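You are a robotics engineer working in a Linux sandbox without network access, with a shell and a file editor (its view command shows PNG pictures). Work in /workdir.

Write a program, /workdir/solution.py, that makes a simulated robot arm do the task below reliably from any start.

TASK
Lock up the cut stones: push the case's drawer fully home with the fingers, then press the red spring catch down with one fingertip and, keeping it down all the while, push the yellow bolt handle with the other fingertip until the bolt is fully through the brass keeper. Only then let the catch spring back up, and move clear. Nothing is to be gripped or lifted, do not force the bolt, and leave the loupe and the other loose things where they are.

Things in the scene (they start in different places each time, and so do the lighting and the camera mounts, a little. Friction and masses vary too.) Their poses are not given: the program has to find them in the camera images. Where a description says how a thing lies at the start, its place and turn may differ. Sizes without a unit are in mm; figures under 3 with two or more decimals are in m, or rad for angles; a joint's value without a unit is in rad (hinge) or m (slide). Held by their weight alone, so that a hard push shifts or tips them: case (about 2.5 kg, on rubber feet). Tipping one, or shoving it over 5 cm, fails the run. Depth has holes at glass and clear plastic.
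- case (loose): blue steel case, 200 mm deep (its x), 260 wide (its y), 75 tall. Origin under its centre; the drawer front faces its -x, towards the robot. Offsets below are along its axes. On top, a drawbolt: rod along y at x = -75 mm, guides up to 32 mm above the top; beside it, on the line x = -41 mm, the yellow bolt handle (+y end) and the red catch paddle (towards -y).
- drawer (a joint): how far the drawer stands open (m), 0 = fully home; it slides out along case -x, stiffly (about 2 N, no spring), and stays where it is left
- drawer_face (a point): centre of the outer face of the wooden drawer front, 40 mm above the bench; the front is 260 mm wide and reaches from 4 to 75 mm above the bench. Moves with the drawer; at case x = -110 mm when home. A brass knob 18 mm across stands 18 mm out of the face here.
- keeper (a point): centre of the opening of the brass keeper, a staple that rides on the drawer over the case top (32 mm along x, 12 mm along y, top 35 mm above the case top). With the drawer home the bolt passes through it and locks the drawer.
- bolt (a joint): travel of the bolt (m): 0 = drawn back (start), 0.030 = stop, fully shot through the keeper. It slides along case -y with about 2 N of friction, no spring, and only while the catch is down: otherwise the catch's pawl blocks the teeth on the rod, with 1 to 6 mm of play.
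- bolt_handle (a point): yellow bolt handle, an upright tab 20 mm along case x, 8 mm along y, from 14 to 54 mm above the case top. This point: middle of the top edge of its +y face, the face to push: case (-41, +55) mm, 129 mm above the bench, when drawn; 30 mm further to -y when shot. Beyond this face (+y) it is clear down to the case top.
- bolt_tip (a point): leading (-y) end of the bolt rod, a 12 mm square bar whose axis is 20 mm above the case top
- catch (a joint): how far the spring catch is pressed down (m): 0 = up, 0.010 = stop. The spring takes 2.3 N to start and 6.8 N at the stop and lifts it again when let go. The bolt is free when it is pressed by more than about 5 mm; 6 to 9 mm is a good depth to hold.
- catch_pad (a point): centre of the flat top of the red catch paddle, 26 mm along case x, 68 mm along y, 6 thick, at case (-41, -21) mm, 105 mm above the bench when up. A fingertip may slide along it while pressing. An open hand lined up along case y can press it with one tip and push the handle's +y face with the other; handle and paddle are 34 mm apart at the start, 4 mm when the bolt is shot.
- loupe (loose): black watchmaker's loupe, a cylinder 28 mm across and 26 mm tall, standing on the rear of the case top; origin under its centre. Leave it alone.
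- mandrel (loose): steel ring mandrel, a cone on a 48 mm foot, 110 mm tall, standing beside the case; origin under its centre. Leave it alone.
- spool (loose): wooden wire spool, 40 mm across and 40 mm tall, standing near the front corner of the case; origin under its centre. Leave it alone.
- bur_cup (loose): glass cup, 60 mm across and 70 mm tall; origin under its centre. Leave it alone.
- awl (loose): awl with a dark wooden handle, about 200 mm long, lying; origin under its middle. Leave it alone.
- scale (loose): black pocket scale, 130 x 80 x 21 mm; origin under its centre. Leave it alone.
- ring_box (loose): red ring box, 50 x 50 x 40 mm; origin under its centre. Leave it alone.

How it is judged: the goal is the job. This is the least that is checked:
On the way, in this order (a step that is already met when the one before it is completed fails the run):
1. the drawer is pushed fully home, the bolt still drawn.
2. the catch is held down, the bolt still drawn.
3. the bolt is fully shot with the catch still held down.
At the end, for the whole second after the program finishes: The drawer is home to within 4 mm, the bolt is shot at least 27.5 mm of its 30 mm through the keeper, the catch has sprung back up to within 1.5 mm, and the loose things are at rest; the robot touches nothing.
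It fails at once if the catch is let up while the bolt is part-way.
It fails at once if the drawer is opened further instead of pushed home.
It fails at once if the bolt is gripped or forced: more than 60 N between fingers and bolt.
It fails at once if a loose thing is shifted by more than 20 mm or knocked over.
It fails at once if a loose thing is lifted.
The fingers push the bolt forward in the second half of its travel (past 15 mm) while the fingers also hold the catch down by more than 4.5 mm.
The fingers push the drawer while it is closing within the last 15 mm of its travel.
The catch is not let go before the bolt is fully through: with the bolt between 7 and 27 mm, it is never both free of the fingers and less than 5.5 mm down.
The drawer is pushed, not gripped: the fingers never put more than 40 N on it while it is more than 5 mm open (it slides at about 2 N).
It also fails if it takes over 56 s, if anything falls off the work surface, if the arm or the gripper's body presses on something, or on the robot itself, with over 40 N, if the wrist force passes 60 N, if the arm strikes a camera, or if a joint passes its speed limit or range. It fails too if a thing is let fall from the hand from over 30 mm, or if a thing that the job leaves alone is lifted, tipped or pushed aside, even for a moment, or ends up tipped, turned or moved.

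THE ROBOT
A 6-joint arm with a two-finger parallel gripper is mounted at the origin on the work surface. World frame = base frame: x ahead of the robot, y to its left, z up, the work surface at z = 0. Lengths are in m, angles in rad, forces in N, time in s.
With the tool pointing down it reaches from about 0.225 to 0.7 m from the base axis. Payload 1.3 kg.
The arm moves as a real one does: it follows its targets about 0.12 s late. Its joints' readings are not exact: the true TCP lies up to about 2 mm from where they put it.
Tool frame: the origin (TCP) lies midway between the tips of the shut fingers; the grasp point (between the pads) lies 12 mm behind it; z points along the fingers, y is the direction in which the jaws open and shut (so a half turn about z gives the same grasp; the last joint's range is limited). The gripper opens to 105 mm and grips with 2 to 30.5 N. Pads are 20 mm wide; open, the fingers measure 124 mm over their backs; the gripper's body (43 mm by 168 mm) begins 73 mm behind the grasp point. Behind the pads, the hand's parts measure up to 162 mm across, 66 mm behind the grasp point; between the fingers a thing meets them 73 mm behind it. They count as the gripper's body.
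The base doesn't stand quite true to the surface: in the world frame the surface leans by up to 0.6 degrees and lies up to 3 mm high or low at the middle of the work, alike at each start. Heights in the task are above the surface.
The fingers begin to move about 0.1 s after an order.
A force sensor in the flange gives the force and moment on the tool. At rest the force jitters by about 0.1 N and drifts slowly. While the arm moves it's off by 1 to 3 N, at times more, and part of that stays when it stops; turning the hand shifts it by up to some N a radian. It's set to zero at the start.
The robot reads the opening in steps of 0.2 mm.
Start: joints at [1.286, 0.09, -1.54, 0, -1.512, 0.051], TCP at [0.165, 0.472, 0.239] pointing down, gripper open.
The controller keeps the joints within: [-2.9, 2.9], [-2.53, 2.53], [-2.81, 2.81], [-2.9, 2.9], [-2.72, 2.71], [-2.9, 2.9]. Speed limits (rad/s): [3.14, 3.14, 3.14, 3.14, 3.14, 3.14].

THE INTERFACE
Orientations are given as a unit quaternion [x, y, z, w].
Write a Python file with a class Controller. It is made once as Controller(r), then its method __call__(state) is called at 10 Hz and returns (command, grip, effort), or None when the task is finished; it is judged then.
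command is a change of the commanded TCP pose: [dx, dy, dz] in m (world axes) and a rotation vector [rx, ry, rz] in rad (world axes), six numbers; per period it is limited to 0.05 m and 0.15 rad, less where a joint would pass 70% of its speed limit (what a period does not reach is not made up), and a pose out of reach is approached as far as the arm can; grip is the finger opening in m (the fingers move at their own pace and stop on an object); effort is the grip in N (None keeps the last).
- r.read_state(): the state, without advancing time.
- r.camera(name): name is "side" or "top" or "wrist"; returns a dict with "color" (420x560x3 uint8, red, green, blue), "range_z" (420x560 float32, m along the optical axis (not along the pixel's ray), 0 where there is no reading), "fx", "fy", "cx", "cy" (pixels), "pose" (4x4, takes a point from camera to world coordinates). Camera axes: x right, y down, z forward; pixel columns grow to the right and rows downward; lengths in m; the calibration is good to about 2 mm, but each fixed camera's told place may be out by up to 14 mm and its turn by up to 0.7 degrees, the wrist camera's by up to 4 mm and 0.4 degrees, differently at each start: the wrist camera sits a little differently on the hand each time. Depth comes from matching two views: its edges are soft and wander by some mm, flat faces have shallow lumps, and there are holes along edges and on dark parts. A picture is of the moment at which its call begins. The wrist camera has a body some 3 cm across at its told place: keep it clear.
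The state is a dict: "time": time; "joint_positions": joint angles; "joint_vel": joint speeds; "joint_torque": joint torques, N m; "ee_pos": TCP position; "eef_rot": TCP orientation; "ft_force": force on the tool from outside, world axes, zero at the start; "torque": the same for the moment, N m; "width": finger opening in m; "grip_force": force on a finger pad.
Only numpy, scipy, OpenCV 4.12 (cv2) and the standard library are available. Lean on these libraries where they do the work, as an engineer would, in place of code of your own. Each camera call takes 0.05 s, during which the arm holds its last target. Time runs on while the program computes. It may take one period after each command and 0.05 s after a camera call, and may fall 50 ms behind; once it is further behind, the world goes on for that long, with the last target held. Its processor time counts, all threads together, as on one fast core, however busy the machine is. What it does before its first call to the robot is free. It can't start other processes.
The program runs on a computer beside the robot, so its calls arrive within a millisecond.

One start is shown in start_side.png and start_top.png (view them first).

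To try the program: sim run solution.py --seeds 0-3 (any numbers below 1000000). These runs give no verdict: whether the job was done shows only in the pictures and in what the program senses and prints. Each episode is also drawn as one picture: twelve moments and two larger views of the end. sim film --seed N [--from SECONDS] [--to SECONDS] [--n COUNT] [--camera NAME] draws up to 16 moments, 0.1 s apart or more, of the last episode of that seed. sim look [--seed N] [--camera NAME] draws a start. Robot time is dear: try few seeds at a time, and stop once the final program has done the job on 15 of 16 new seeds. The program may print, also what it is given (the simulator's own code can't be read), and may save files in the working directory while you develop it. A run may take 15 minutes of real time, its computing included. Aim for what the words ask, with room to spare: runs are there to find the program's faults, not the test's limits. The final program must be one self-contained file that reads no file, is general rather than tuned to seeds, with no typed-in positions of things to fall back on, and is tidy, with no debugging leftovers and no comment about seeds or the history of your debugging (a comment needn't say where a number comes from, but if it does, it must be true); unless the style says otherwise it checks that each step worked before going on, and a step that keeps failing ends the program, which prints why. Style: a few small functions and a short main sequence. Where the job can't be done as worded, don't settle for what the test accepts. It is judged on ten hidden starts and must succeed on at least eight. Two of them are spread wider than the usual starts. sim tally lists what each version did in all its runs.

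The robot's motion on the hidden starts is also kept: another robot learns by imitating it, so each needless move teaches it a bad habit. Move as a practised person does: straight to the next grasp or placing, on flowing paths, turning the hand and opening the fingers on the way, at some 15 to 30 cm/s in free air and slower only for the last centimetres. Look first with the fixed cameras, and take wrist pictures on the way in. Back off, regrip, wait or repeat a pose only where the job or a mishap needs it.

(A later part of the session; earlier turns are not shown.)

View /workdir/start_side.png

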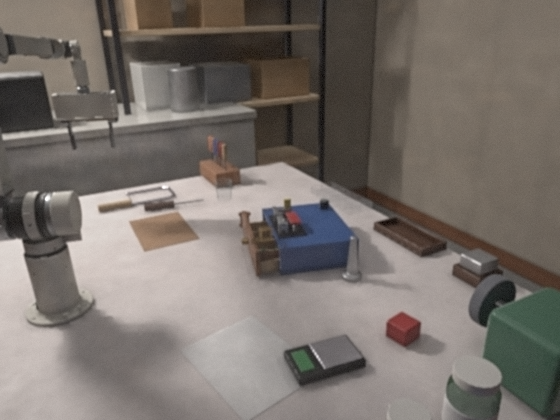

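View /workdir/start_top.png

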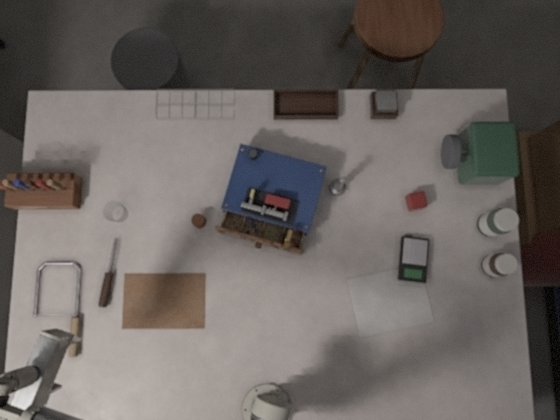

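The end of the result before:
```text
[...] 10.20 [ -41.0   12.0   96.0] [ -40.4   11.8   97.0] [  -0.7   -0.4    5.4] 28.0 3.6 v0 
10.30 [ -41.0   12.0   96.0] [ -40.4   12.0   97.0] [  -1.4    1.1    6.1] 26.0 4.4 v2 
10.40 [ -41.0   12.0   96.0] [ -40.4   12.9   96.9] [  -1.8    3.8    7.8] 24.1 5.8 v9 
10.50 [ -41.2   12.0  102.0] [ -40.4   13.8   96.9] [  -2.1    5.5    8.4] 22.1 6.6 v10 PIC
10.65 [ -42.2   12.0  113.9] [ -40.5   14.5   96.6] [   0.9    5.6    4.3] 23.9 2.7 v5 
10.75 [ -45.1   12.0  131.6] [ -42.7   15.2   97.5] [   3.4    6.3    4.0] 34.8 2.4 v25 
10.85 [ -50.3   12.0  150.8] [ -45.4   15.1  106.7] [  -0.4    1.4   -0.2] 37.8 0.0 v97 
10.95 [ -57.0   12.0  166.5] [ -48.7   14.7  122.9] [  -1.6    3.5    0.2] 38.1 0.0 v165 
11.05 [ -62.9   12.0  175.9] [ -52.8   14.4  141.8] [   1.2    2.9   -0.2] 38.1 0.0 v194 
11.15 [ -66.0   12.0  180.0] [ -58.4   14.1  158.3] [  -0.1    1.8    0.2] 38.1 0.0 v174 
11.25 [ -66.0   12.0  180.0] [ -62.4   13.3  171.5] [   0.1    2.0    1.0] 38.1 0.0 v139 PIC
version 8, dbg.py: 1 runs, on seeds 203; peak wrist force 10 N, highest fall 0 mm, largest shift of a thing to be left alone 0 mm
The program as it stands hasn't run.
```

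```bash
cd /workdir; cat solution.py; sim run solution.py --seeds 1000-1007; sim tally | tail -1
```

```text
"""Lock the case: push the drawer home, hold the catch down, shoot the bolt, let go.

The open hand points down with its jaws along the case's y axis. For the bolt the arm stays still
and the jaws narrow: one fingertip pushes the handle while the other slides along the catch the
opposite way, so their drags on the loose case nearly cancel.
Positions are in metres in the case's frame unless they are called world positions.
"""
import cv2
import numpy as np
from scipy.interpolate import BSpline
from scipy.spatial.transform import Rotation

# The case
CASE_SIZE = np.array([0.200, 0.260])
CASE_TOP = 0.075
CASE_EDGE = -0.100
FACE_HOME = -0.110
PADDLE = np.array([-0.041, -0.021, 0.105])
HANDLE_FACE = 0.055
HANDLE_THICKNESS = 0.008
HANDLE_TOP = 0.129
BOLT_TRAVEL = 0.030

# The hand and how it is used
OPENING = 0.100          # spans from beyond the handle to the far end of the paddle
EFFORT = 12.0
FINGER_SIDE = 0.009      # from the TCP to the fingers' edge, along tool x
PAD_LENGTH = 0.0465      # from the fingertips to the pads' upper end
HANDLE_GAP = 0.007       # room between finger and handle on the way down
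LANE = HANDLE_FACE + HANDLE_GAP - OPENING / 2   # the TCP's y for the whole job
PUSH_HEIGHT = 0.052
PRESS_DEPTH = 0.007
PRESS_GIVE = 0.002       # the arm at first stays this far above its target against the spring
STOP_FORCE = 2.5         # rise over the sliding force that marks a hard stop
JAM_FORCE = 7.0
PUSH_TIME = 4.0
TRIES = 3

# Motion
PERIOD = 0.1
LAG = 0.2                # from a command until the arm is seen there
ACCEL = 0.6
FREE_SPEED = 0.28
X, Y, Z = np.eye(3)

# Colours: hue range (OpenCV's 0-179, may wrap) and least saturation
BLUE, RED, YELLOW = (100, 125, 55), (168, 7, 70), (18, 38, 50)


class Failure(Exception):
    """A step could not be done; the message says why."""


class Frame:
    """An upright frame: a world position and a turn about z."""

    def __init__(self, origin, yaw):
        self.origin = np.array(origin, float)
        self.yaw = yaw
        self.axes = Rotation.from_euler("z", yaw).as_matrix()

    def world(self, points):
        return np.asarray(points) @ self.axes.T + self.origin

    def local(self, points):
        return (points - self.origin) @ self.axes

    def shift(self, offset):
        self.origin = self.world(offset)


# ---------------------------------------------------------------- seeing

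def cloud(shot):
    """World point (NaN where there is no depth) and HSV colour of every pixel."""
    depth = np.where(shot["range_z"] > 0, shot["range_z"], np.nan)
    rows, cols = np.indices(depth.shape)
    rays = np.dstack([(cols - shot["cx"]) / shot["fx"], (rows - shot["cy"]) / shot["fy"],
                      np.ones(depth.shape)])
    points = (rays * depth[..., None]) @ shot["pose"][:3, :3].T + shot["pose"][:3, 3]
    return points, cv2.cvtColor(cv2.GaussianBlur(shot["color"], (3, 3), 0), cv2.COLOR_RGB2HSV)


def coloured(hsv, colour):
    low, high, saturation = colour
    hue_fits = (hsv[..., 0].astype(int) - low) % 180 <= (high - low) % 180
    return hue_fits & (hsv[..., 1] >= saturation) & (hsv[..., 2] >= 25)


def within(points, low, high):
    return np.all((points > low) & (points < high), axis=-1)


def pick(points, mask, what, least=30):
    if np.count_nonzero(mask) < least:
        raise Failure(f"cannot see the {what}")
    return points[mask]


def top_rectangle(points, mask, what, tolerance):
    """Centre, sides (short, long) and short side's heading of the largest level patch in mask."""
    joined = cv2.morphologyEx(mask.astype(np.uint8), cv2.MORPH_CLOSE, np.ones((3, 3)))
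    _, labels = cv2.connectedComponents(joined)
    largest = np.bincount(pick(labels, mask, what)).argmax()
    patch = pick(points, mask & (labels == largest) & np.isfinite(points[..., 2]), what)
    height = np.median(patch[:, 2])
    level = patch[abs(patch[:, 2] - height) < tolerance, :2]
    centre, sides, angle = cv2.minAreaRect((level * 1000).astype(np.float32))
    heading = (angle + (90 if sides[0] > sides[1] else 0) + 90) % 180 - 90
    return np.append(np.array(centre) / 1000, height), np.sort(sides) / 1000, np.radians(heading)


def find_case(shot):
    """The case's frame and the x of the drawer's face, roughly, from the overhead camera."""
    points, hsv = cloud(shot)
    centre, sides, yaw = top_rectangle(points, coloured(hsv, BLUE), "case", 0.012)
    if np.any(abs(sides - CASE_SIZE) > 0.03):
        raise Failure("the blue patch seen from above is not the size of the case")
    local = Frame(centre - CASE_TOP * Z, yaw).local(points)
    front = pick(local, within(local, (-0.25, -0.06, 0.058), (-0.103, 0.06, 0.09)), "drawer")
    return Frame(centre * (1, 1, 0), yaw), np.percentile(front[:, 0], 20)


def camera_error(points, state):
    """How far the wrist camera sees the fingers from where they are, in the tool's frame."""
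    tool = (points - state["ee_pos"]) @ Rotation.from_quat(state["eef_rot"]).as_matrix()
    left = pick(tool, within(tool, (-0.02, 0, -0.038), (0.02, 0.07, -0.010)), "fingers")
    right = pick(tool, within(tool, (-0.02, -0.07, -0.038), (0.02, 0, -0.010)), "fingers")
    x = np.percentile(np.append(left[:, 0], right[:, 0]), 85) - FINGER_SIDE
    y = (np.percentile(left[:, 1], 5) + np.percentile(right[:, 1], 95)) / 2
    folded = abs(tool - (x, y, 0)) - state["width"] / 2 * Y
    pads = pick(folded, within(folded, (0, -0.002, 0.03), (0.007, 0.0015, 0.06)), "finger pads")
    return np.array([x, y, PAD_LENGTH - np.percentile(pads[:, 2], 95)])


def drawer_face(points):
    """The x of the drawer's face and the height of its top edge."""
    slab = pick(points, within(points, (-0.28, -0.025, 0.062), (-0.07, 0.025, 0.088)), "drawer")
    top = np.median(slab[slab[:, 0] < np.percentile(slab[:, 0], 1) + 0.015, 2])
    return np.percentile(slab[slab[:, 2] > top - 0.005, 0], 1), top


def locate_front(points, hsv):
    """Offset of the case from its frame, and how far the drawer is open, seen from in front."""
    face, top = drawer_face(points)
    level = abs(points[..., 2] - top) < 0.006
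    front = pick(points, level & within(points, (face - 0.004, -0.18, 0), (face + 0.013, 0.18, 1)),
                 "drawer's front")
    lid = pick(points, level & coloured(hsv, BLUE) & (abs(points[..., 1]) < 0.04), "case's edge")
    offset = np.array([np.percentile(lid[:, 0], 1) - CASE_EDGE,
                       np.percentile(front[:, 1], [1, 99]).mean(), top - CASE_TOP])
    return offset, FACE_HOME + offset[0] - face


def locate_paddle(points, hsv):
    """Offset of the red paddle from its place when up."""
    near = within(points, PADDLE - (0.04, 0.06, 0.02), PADDLE + (0.04, 0.06, 0.012))
    return top_rectangle(points, coloured(hsv, RED) & near, "catch", 0.002)[0] - PADDLE


def locate_latch(points, hsv):
    """How far the catch is down, and how far the bolt is shot, measured from the paddle."""
    paddle = locate_paddle(points, hsv)
    points = points - paddle * (1, 1, 0)
    near = within(points, (-0.056, 0.005, HANDLE_TOP - 0.002), (-0.026, 0.065, HANDLE_TOP + 0.004))
    handle = pick(points, coloured(hsv, YELLOW) & near, "bolt handle")
    return -paddle[2], HANDLE_FACE - HANDLE_THICKNESS - np.percentile(handle[:, 1], 4)


# ---------------------------------------------------------------- moving

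def pacing(length, pace, speed, end_speed):
    """Shares of a path done after each period, going from pace up to speed and down to end_speed."""
    change, done = ACCEL * PERIOD, [0.0]
    while length - done[-1] > max(end_speed * PERIOD / 2, 0.001) or len(done) == 1:
        braking = np.sqrt((end_speed + change / 2) ** 2 + 2 * ACCEL * (length - done[-1]))
        pace = min(pace + change, max(speed, pace - change), braking - change / 2)
        done.append(done[-1] + max(pace, 0.005) * PERIOD)
    return np.array(done[1:]) / done[-1]


class Hand:
    """Keeps the commanded pose. The moves are generators that yield one command a period."""

    def __init__(self, robot):
        self.robot = robot
        self.state = robot.read_state()
        self.target = np.array(self.state["ee_pos"])
        self.velocity = np.zeros(3)
        tool_x = Rotation.from_quat(self.state["eef_rot"]).apply(X)
        self.yaw = np.arctan2(tool_x[1], tool_x[0])
        self.opening = OPENING
        self.camera_error = None

    def place(self, case):
        return case.local(self.state["ee_pos"])

    def look(self, case):
        """A wrist picture in the case's frame. The first one also places the camera on the hand."""
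        points, hsv = cloud(self.robot.camera("wrist"))
        if self.camera_error is None:
            self.camera_error = camera_error(points, self.state)
        error = Rotation.from_quat(self.state["eef_rot"]).apply(self.camera_error)
        return case.local(points - error), hsv

    def step(self, target, turn=0.0):
        move = target - self.target
        self.target, self.velocity, self.yaw = target, move / PERIOD, self.yaw + turn
        return np.append(move, turn * Z)

    def narrow(self, distance):
        """Move each finger inwards by distance while the arm holds still."""
        self.opening -= 2 * distance
        return self.step(self.target)

    def glide(self, case, corners, speed, end_speed=0.0):
        """Flow on along a spline that rounds the corners and ends at the last, lining up the hand."""
        hull = np.vstack([self.target, self.target + self.velocity * PERIOD, case.world(corners)])
        degree = min(3, len(hull) - 1)
        knots = np.pad(np.linspace(0, 1, len(hull) - degree + 1), degree, "edge")
        curve = BSpline(knots, hull, degree)(np.linspace(0, 1, 200))
        along = np.append(0, np.cumsum(np.linalg.norm(np.diff(curve, axis=0), axis=1)))
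        start_yaw = self.yaw
        for share in pacing(along[-1], np.linalg.norm(self.velocity), speed, end_speed):
            turned = min(1.0, share / 0.9)
            yaw = start_yaw + (case.yaw - start_yaw) * turned ** 2 * (3 - 2 * turned)
            point = np.array([np.interp(share * along[-1], along, axis) for axis in curve.T])
            yield self.step(point, yaw - self.yaw)

    def catch_up(self):
        """Hold the target for as long as the arm lags behind it."""
        for _ in range(round(LAG / PERIOD)):
            yield self.step(self.target)

    def push(self, direction, remaining, advance, speed, creep):
        """Push along a world direction to a hard stop, creeping the last bit until it is felt.

        remaining() is the expected way to the stop; advance(distance) makes one command.
        """
        forces = [-self.state["ft_force"] @ direction]
        pace = speed
        while remaining() > -0.002:
            pace = np.clip((remaining() - pace * LAG - 0.0015) * 5, creep, speed)
            yield advance(pace * PERIOD)
            forces.append(-self.state["ft_force"] @ direction)
            stopped = remaining() < 0.004 and forces[-1] > np.median(forces[-8:]) + STOP_FORCE
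            jammed = min(forces[-2:]) > forces[0] + JAM_FORCE
            if stopped or jammed or len(forces) * PERIOD > PUSH_TIME:
                break
        self.velocity = np.zeros(3)


# ---------------------------------------------------------------- the job

def approach(hand, case, face):
    """Fly to the drawer and correct the case's frame on the way down; gives the face's x."""
    yield from hand.glide(case, [(face - 0.04, LANE + 0.02, 0.22), (face - 0.035, LANE, 0.14)],
                          FREE_SPEED, end_speed=0.15)
    offset, open_by = locate_front(*hand.look(case))
    case.shift(offset)
    return FACE_HOME - open_by


def close_drawer(hand, case, face):
    """Push the drawer home with a finger on each side of the knob; check it while rising."""
    home, inwards = FACE_HOME - FINGER_SIDE, case.axes @ X
    for _ in range(TRIES):
        touch = face - FINGER_SIDE
        yield from hand.glide(case, [(touch - 0.025, LANE, 0.105), (touch - 0.025, LANE, PUSH_HEIGHT),
                                     (touch - 0.006, LANE, PUSH_HEIGHT)], 0.18, end_speed=0.05)
        yield from hand.push(inwards, lambda: home - hand.place(case)[0],
                             lambda way: hand.step(hand.target + way * inwards), 0.07, creep=0.010)
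        yield from hand.glide(case, [(home - 0.012, LANE, PUSH_HEIGHT), (home - 0.012, LANE, 0.085),
                                     (home - 0.004, LANE, 0.125)], 0.2, end_speed=0.16)
        points, hsv = hand.look(case)
        offset = locate_paddle(points, hsv)
        case.shift(offset)
        face, _ = drawer_face(points - offset)
        if face > FACE_HOME - 0.0015:
            return
    raise Failure(f"the drawer stays {1000 * (FACE_HOME - face):.0f} mm open")


def hold_catch(hand, case):
    """Arc over the bolt and press the catch until it is seen to be well down."""
    x, height = PADDLE[0], PADDLE[2] - PRESS_DEPTH - PRESS_GIVE
    yield from hand.glide(case, [(x - 0.055, LANE, 0.15), (x, LANE, 0.15), (x, LANE, 0.112)],
                          0.18, end_speed=0.05)
    for _ in range(TRIES):
        yield from hand.glide(case, [(x, LANE, height)], 0.05)
        yield from hand.catch_up()
        depth = -locate_paddle(*hand.look(case))[2]
        if depth > 0.005:
            return
        height -= PRESS_DEPTH - depth
    raise Failure("the catch does not go down")


def shoot_bolt(hand, case):
    """With the catch held, push the handle with the other finger until the bolt is through."""
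    def finger():
        return hand.place(case)[1] + hand.state["width"] / 2

    stop = HANDLE_FACE - BOLT_TRAVEL
    for _ in range(TRIES):
        yield from hand.push(case.axes @ -Y, lambda: finger() - stop, hand.narrow, 0.04, creep=0.010)
        hand.opening = hand.state["width"]
        yield hand.step(hand.target)
        depth, travel = locate_latch(*hand.look(case))
        if travel > BOLT_TRAVEL - 0.0015:
            return
        stop = finger() - (BOLT_TRAVEL - travel)
        yield hand.step(hand.target - max(PRESS_DEPTH - depth, 0) * Z)
    raise Failure(f"the bolt stops at {1000 * travel:.1f} mm; the catch is still held")


def let_go(hand, case):
    """Ease the finger off the handle, rise clear and check that the case is locked."""
    hand.opening += 2 * HANDLE_GAP
    x = PADDLE[0]
    yield from hand.glide(case, [(x, LANE, 0.15), (x - 0.025, LANE, 0.18)], 0.2)
    depth, travel = locate_latch(*hand.look(case))
    if depth > 0.0015:
        raise Failure("the catch has not sprung back")
    if travel < BOLT_TRAVEL - 0.0025:
        raise Failure("the bolt has slipped back")


def lock_case(hand):
    case, face = find_case(hand.robot.camera("top"))
    face = yield from approach(hand, case, face)
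    yield from close_drawer(hand, case, face)
    yield from hold_catch(hand, case)
    yield from shoot_bolt(hand, case)
    yield from let_go(hand, case)
    print("The case is locked.")


class Controller:
    def __init__(self, r):
        self.hand = Hand(r)
        self.commands = lock_case(self.hand)

    def __call__(self, state):
        self.hand.state = state
        try:
            return next(self.commands), self.hand.opening, EFFORT
        except StopIteration:
            return None
        except Failure as failure:
            print(f"Stopped: {failure}.")
            return None
seed 1000: ran (9.7 s)
  peaks (forces smoothed over 0.04 s; joint_speed as a share of its limit): {'wrist_N': 7.96, 'joint_speed': 0.22}
  printed:
    The case is locked.
seed 1001: ran (10.4 s)
  peaks (forces smoothed over 0.04 s; joint_speed as a share of its limit): {'wrist_N': 9.69, 'joint_speed': 0.27}
  printed:
    The case is locked.
seed 1002: ran (10.1 s)
  peaks (forces smoothed over 0.04 s; joint_speed as a share of its limit): {'wrist_N': 7.66, 'joint_speed': 0.24}
  printed:
    The case is locked.
seed 1003: ran (10.7 s)
  peaks (forces smoothed over 0.04 s; joint_speed as a share of its limit): {'wrist_N': 8.32, 'joint_speed': 0.26}
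  printed:
    The case is locked.
seed 1004: ran (10.2 s)
  peaks (forces smoothed over 0.04 s; joint_speed as a share of its limit): {'wrist_N': 8.06, 'joint_speed': 0.25}
  printed:
    The case is locked.
seed 1005: ran (9.8 s)
  peaks (forces smoothed over 0.04 s; joint_speed as a share of its limit): {'wrist_N': 8.9, 'joint_speed': 0.24}
  printed:
    The case is locked.
seed 1006: ran (10.0 s)
  peaks (forces smoothed over 0.04 s; joint_speed as a share of its limit): {'wrist_N': 8.86, 'joint_speed': 0.26}
  printed:
    The case is locked.
seed 1007: ran (9.8 s)
  peaks (forces smoothed over 0.04 s; joint_speed as a share of its limit): {'wrist_N': 7.58, 'joint_speed': 0.27}
  printed:
    The case is locked.
seed 1000 drawn, picture: /workdir/pics/film_32_1000.png
seed 1001 drawn, picture: /workdir/pics/film_32_1001.png
seed 1002 drawn, picture: /workdir/pics/film_32_1002.png
seed 1003 drawn, picture: /workdir/pics/film_32_1003.png
seed 1004 drawn, picture: /workdir/pics/film_32_1004.png
seed 1005 drawn, picture: /workdir/pics/film_32_1005.png
seed 1006 drawn, picture: /workdir/pics/film_32_1006.png
seed 1007 drawn, picture: /workdir/pics/film_32_1007.png
8 run
version 9, solution.py as it stands: 8 runs, on seeds 1000-1007; peak wrist force 10 N, highest fall 0 mm, largest shift of a thing to be left alone 0 mm
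```

```bash
cd /workdir; sim run solution.py --seeds 1008-1015 | grep -v drawn; sim tally | tail -1; python3 - <<'E'
import cv2,glob,numpy as np
T=[cv2.resize(cv2.imread(glob.glob(f'pics/film_*_{s}.png')[0])[675:,:600],(480,360)) for s in range(1000,1016)]
cv2.imwrite('pics/end.png',np.vstack([np.hstack(T[i:i+4]) for i in range(0,16,4)]))
E
sim film --seed 1010 --from 2 --to 9 --n 16 --camera wrist
```

View /workdir/pics/end.png

```text
seed 1008: ran (10.3 s)
  peaks (forces smoothed over 0.04 s; joint_speed as a share of its limit): {'wrist_N': 7.69, 'joint_speed': 0.23}
  printed:
    The case is locked.
seed 1009: ran (10.5 s)
  peaks (forces smoothed over 0.04 s; joint_speed as a share of its limit): {'wrist_N': 9.76, 'joint_speed': 0.23}
  printed:
    The case is locked.
seed 1010: ran (10.4 s)
  peaks (forces smoothed over 0.04 s; joint_speed as a share of its limit): {'wrist_N': 10.65, 'joint_speed': 0.25}
  printed:
    The case is locked.
seed 1011: ran (9.8 s)
  peaks (forces smoothed over 0.04 s; joint_speed as a share of its limit): {'wrist_N': 10.03, 'joint_speed': 0.22}
  printed:
    The case is locked.
seed 1012: ran (9.9 s)
  peaks (forces smoothed over 0.04 s; joint_speed as a share of its limit): {'wrist_N': 7.06, 'joint_speed': 0.22}
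  printed:
    The case is locked.
seed 1013: ran (10.4 s)
  peaks (forces smoothed over 0.04 s; joint_speed as a share of its limit): {'wrist_N': 9.52, 'joint_speed': 0.3}
  printed:
    The case is locked.
seed 1014: ran (10.3 s)
  peaks (forces smoothed over 0.04 s; joint_speed as a share of its limit): {'wrist_N': 8.31, 'joint_speed': 0.23}
  printed:
    The case is locked.
seed 1015: ran (9.6 s)
  peaks (forces smoothed over 0.04 s; joint_speed as a share of its limit): {'wrist_N': 7.41, 'joint_speed': 0.28}
  printed:
    The case is locked.
8 run
version 9, solution.py as it stands: 16 runs, on seeds 1000-1015; peak wrist force 11 N, highest fall 0 mm, largest shift of a thing to be left alone 0 mm
picture: /workdir/pics/part_0_1010.png
```

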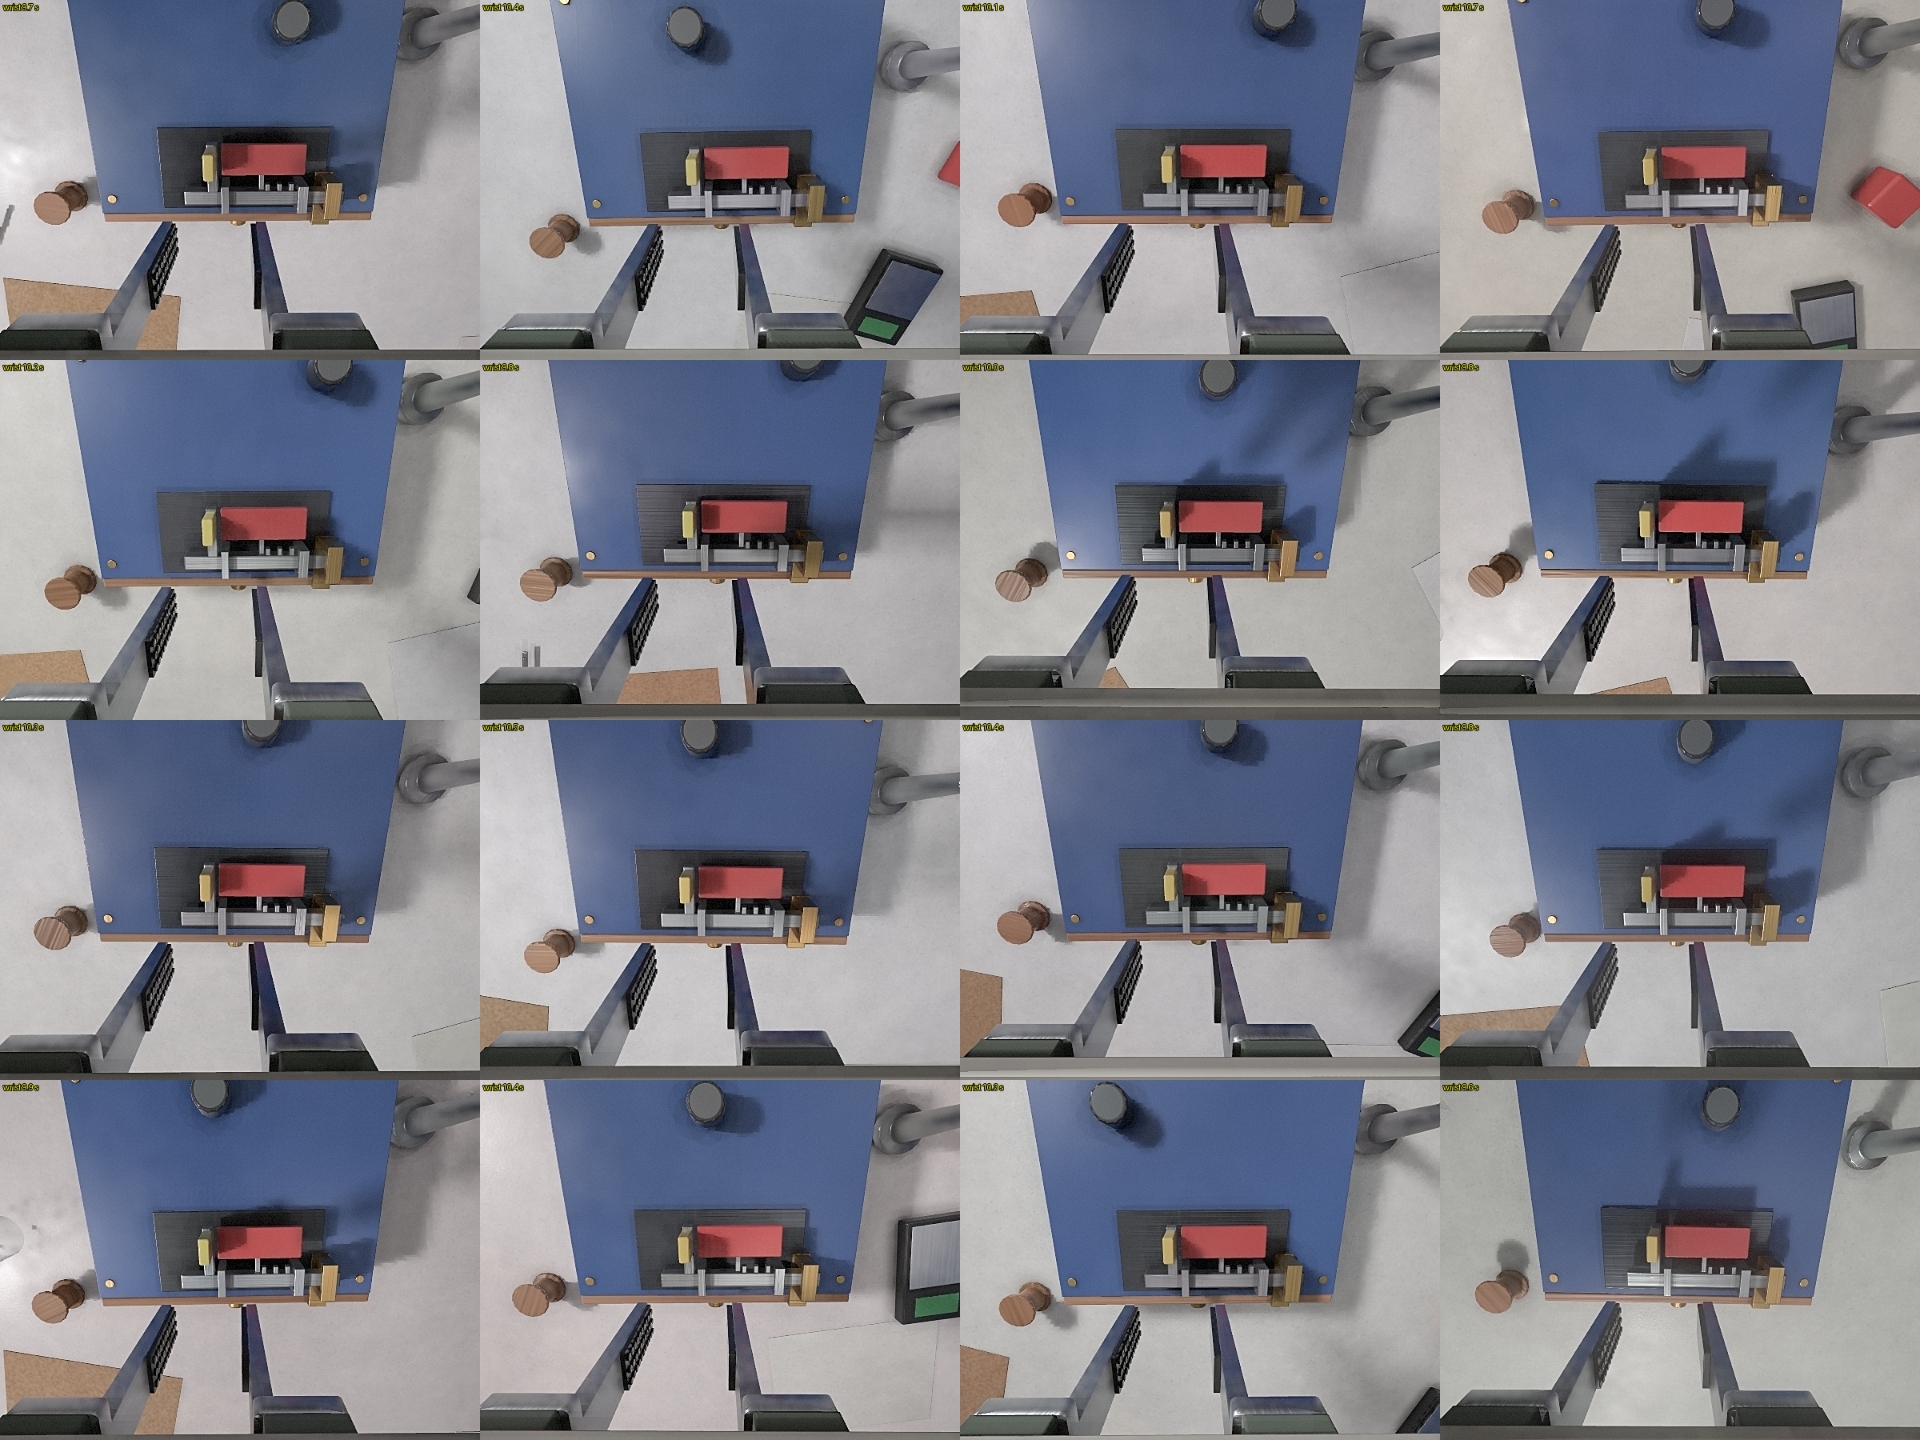

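```bash
cd /workdir; python3 - <<'E'
import cv2,glob,numpy as np
for s in range(1000,1016):
    im=cv2.imread(glob.glob(f'pics/film_*_{s}.png')[0])[675:,:600];h=cv2.cvtColor(cv2.GaussianBlur(im,(3,3),0),cv2.COLOR_BGR2HSV)
    a=h[180:235,240:280];y=a[(a[...,0]>8)&(a[...,0]<45)&(a[...,1]>40)&(a[...,2]>100)]
    r=h[195:212,300:360].reshape(-1,3).astype(int)
    print(s,np.percentile(y[:,:2],[10,50,90],axis=0).T.ravel(),np.percentile((r[:,0]+90)%180-90,[5,95]),np.percentile(r[:,1],5))
E
```

View /workdir/pics/part_0_1010.png

```text
1000 [ 20.  23.  24.  60. 101. 112.] [0. 0.] 134.0
1001 [23. 25. 26. 61. 90. 96.] [0. 0.] 127.0
1002 [ 20.  22.  22.  67. 101. 111.] [0. 0.] 143.0
1003 [ 20.  21.  22.  69. 105. 114.] [-1.  0.] 131.0
1004 [ 24.  26.  26.  61.  94. 105.] [0. 0.] 134.0
1005 [ 24.  25.  26.  66.  96. 106.] [0. 0.] 135.0
1006 [ 19.   21.   21.   71.7 105.5 114. ] [0. 0.] 135.0
1007 [ 16.   23.   23.   71.9 104.  117. ] [0. 0.] 142.0
1008 [ 18.  21.  21.  67. 106. 115.] [-1.  0.] 136.0
1009 [ 20.  22.  22.  70. 101. 110.] [0. 0.] 127.0
1010 [ 21.  23.  23.  66.  97. 109.] [0. 0.] 132.0
1011 [ 20.   23.   23.   64.  100.5 110. ] [0. 0.] 141.0
1012 [ 24.  26.  26.  61.  97. 107.] [0. 0.] 134.0
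1013 [ 19.   21.   22.   64.9 101.  112. ] [0. 0.] 124.0
1014 [ 20.  22.  23.  64.  96. 109.] [0. 0.] 134.0
1015 [ 18.  22.  22.  72.  94. 103.] [0. 0.] 124.0
```

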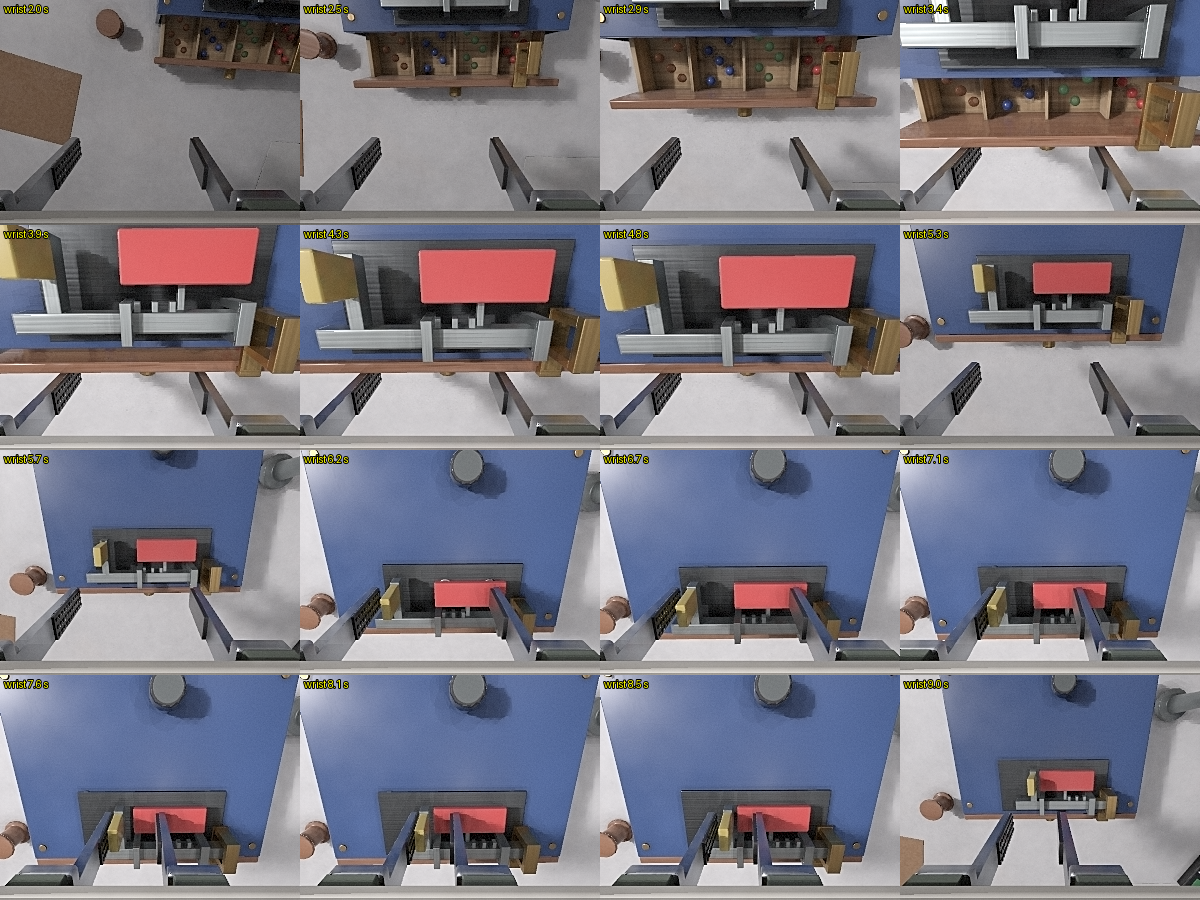

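```bash
cd /workdir; rm -rf cap.py ex.py dbg.py tail.py p1.py v*.py data __pycache__; ls; sim tally
```

```text
pics
solution.py
start_side.png
start_top.png
version 1, cap.py: 6 runs, on seeds 0-5; peak wrist force 0 N, highest fall 0 mm, largest shift of a thing to be left alone 0 mm
version 2, ex.py: 3 runs, on seeds 0-2; peak wrist force 16 N, highest fall 0 mm, largest shift of a thing to be left alone 0 mm
version 3, dbg.py: 2 runs, on seeds 0-1; peak wrist force 13 N, highest fall 0 mm, largest shift of a thing to be left alone 0 mm
version 4, dbg.py: 3 runs, on seeds 109,118,123; peak wrist force 12 N, highest fall 0 mm, largest shift of a thing to be left alone 7 mm
version 5, dbg.py: 2 runs, on seeds 109,118; peak wrist force 8 N, highest fall 0 mm, largest shift of a thing to be left alone 0 mm
version 6, dbg.py: 6 runs, on seeds 103,119,200-203; peak wrist force 16 N, highest fall 0 mm, largest shift of a thing to be left alone 0 mm
version 7, dbg.py: 1 runs, on seeds 203; peak wrist force 10 N, highest fall 0 mm, largest shift of a thing to be left alone 0 mm
version 8, dbg.py: 1 runs, on seeds 203; peak wrist force 10 N, highest fall 0 mm, largest shift of a thing to be left alone 0 mm
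version 9, solution.py as it stands: 16 runs, on seeds 1000-1015; peak wrist force 11 N, highest fall 0 mm, largest shift of a thing to be left alone 0 mm
```

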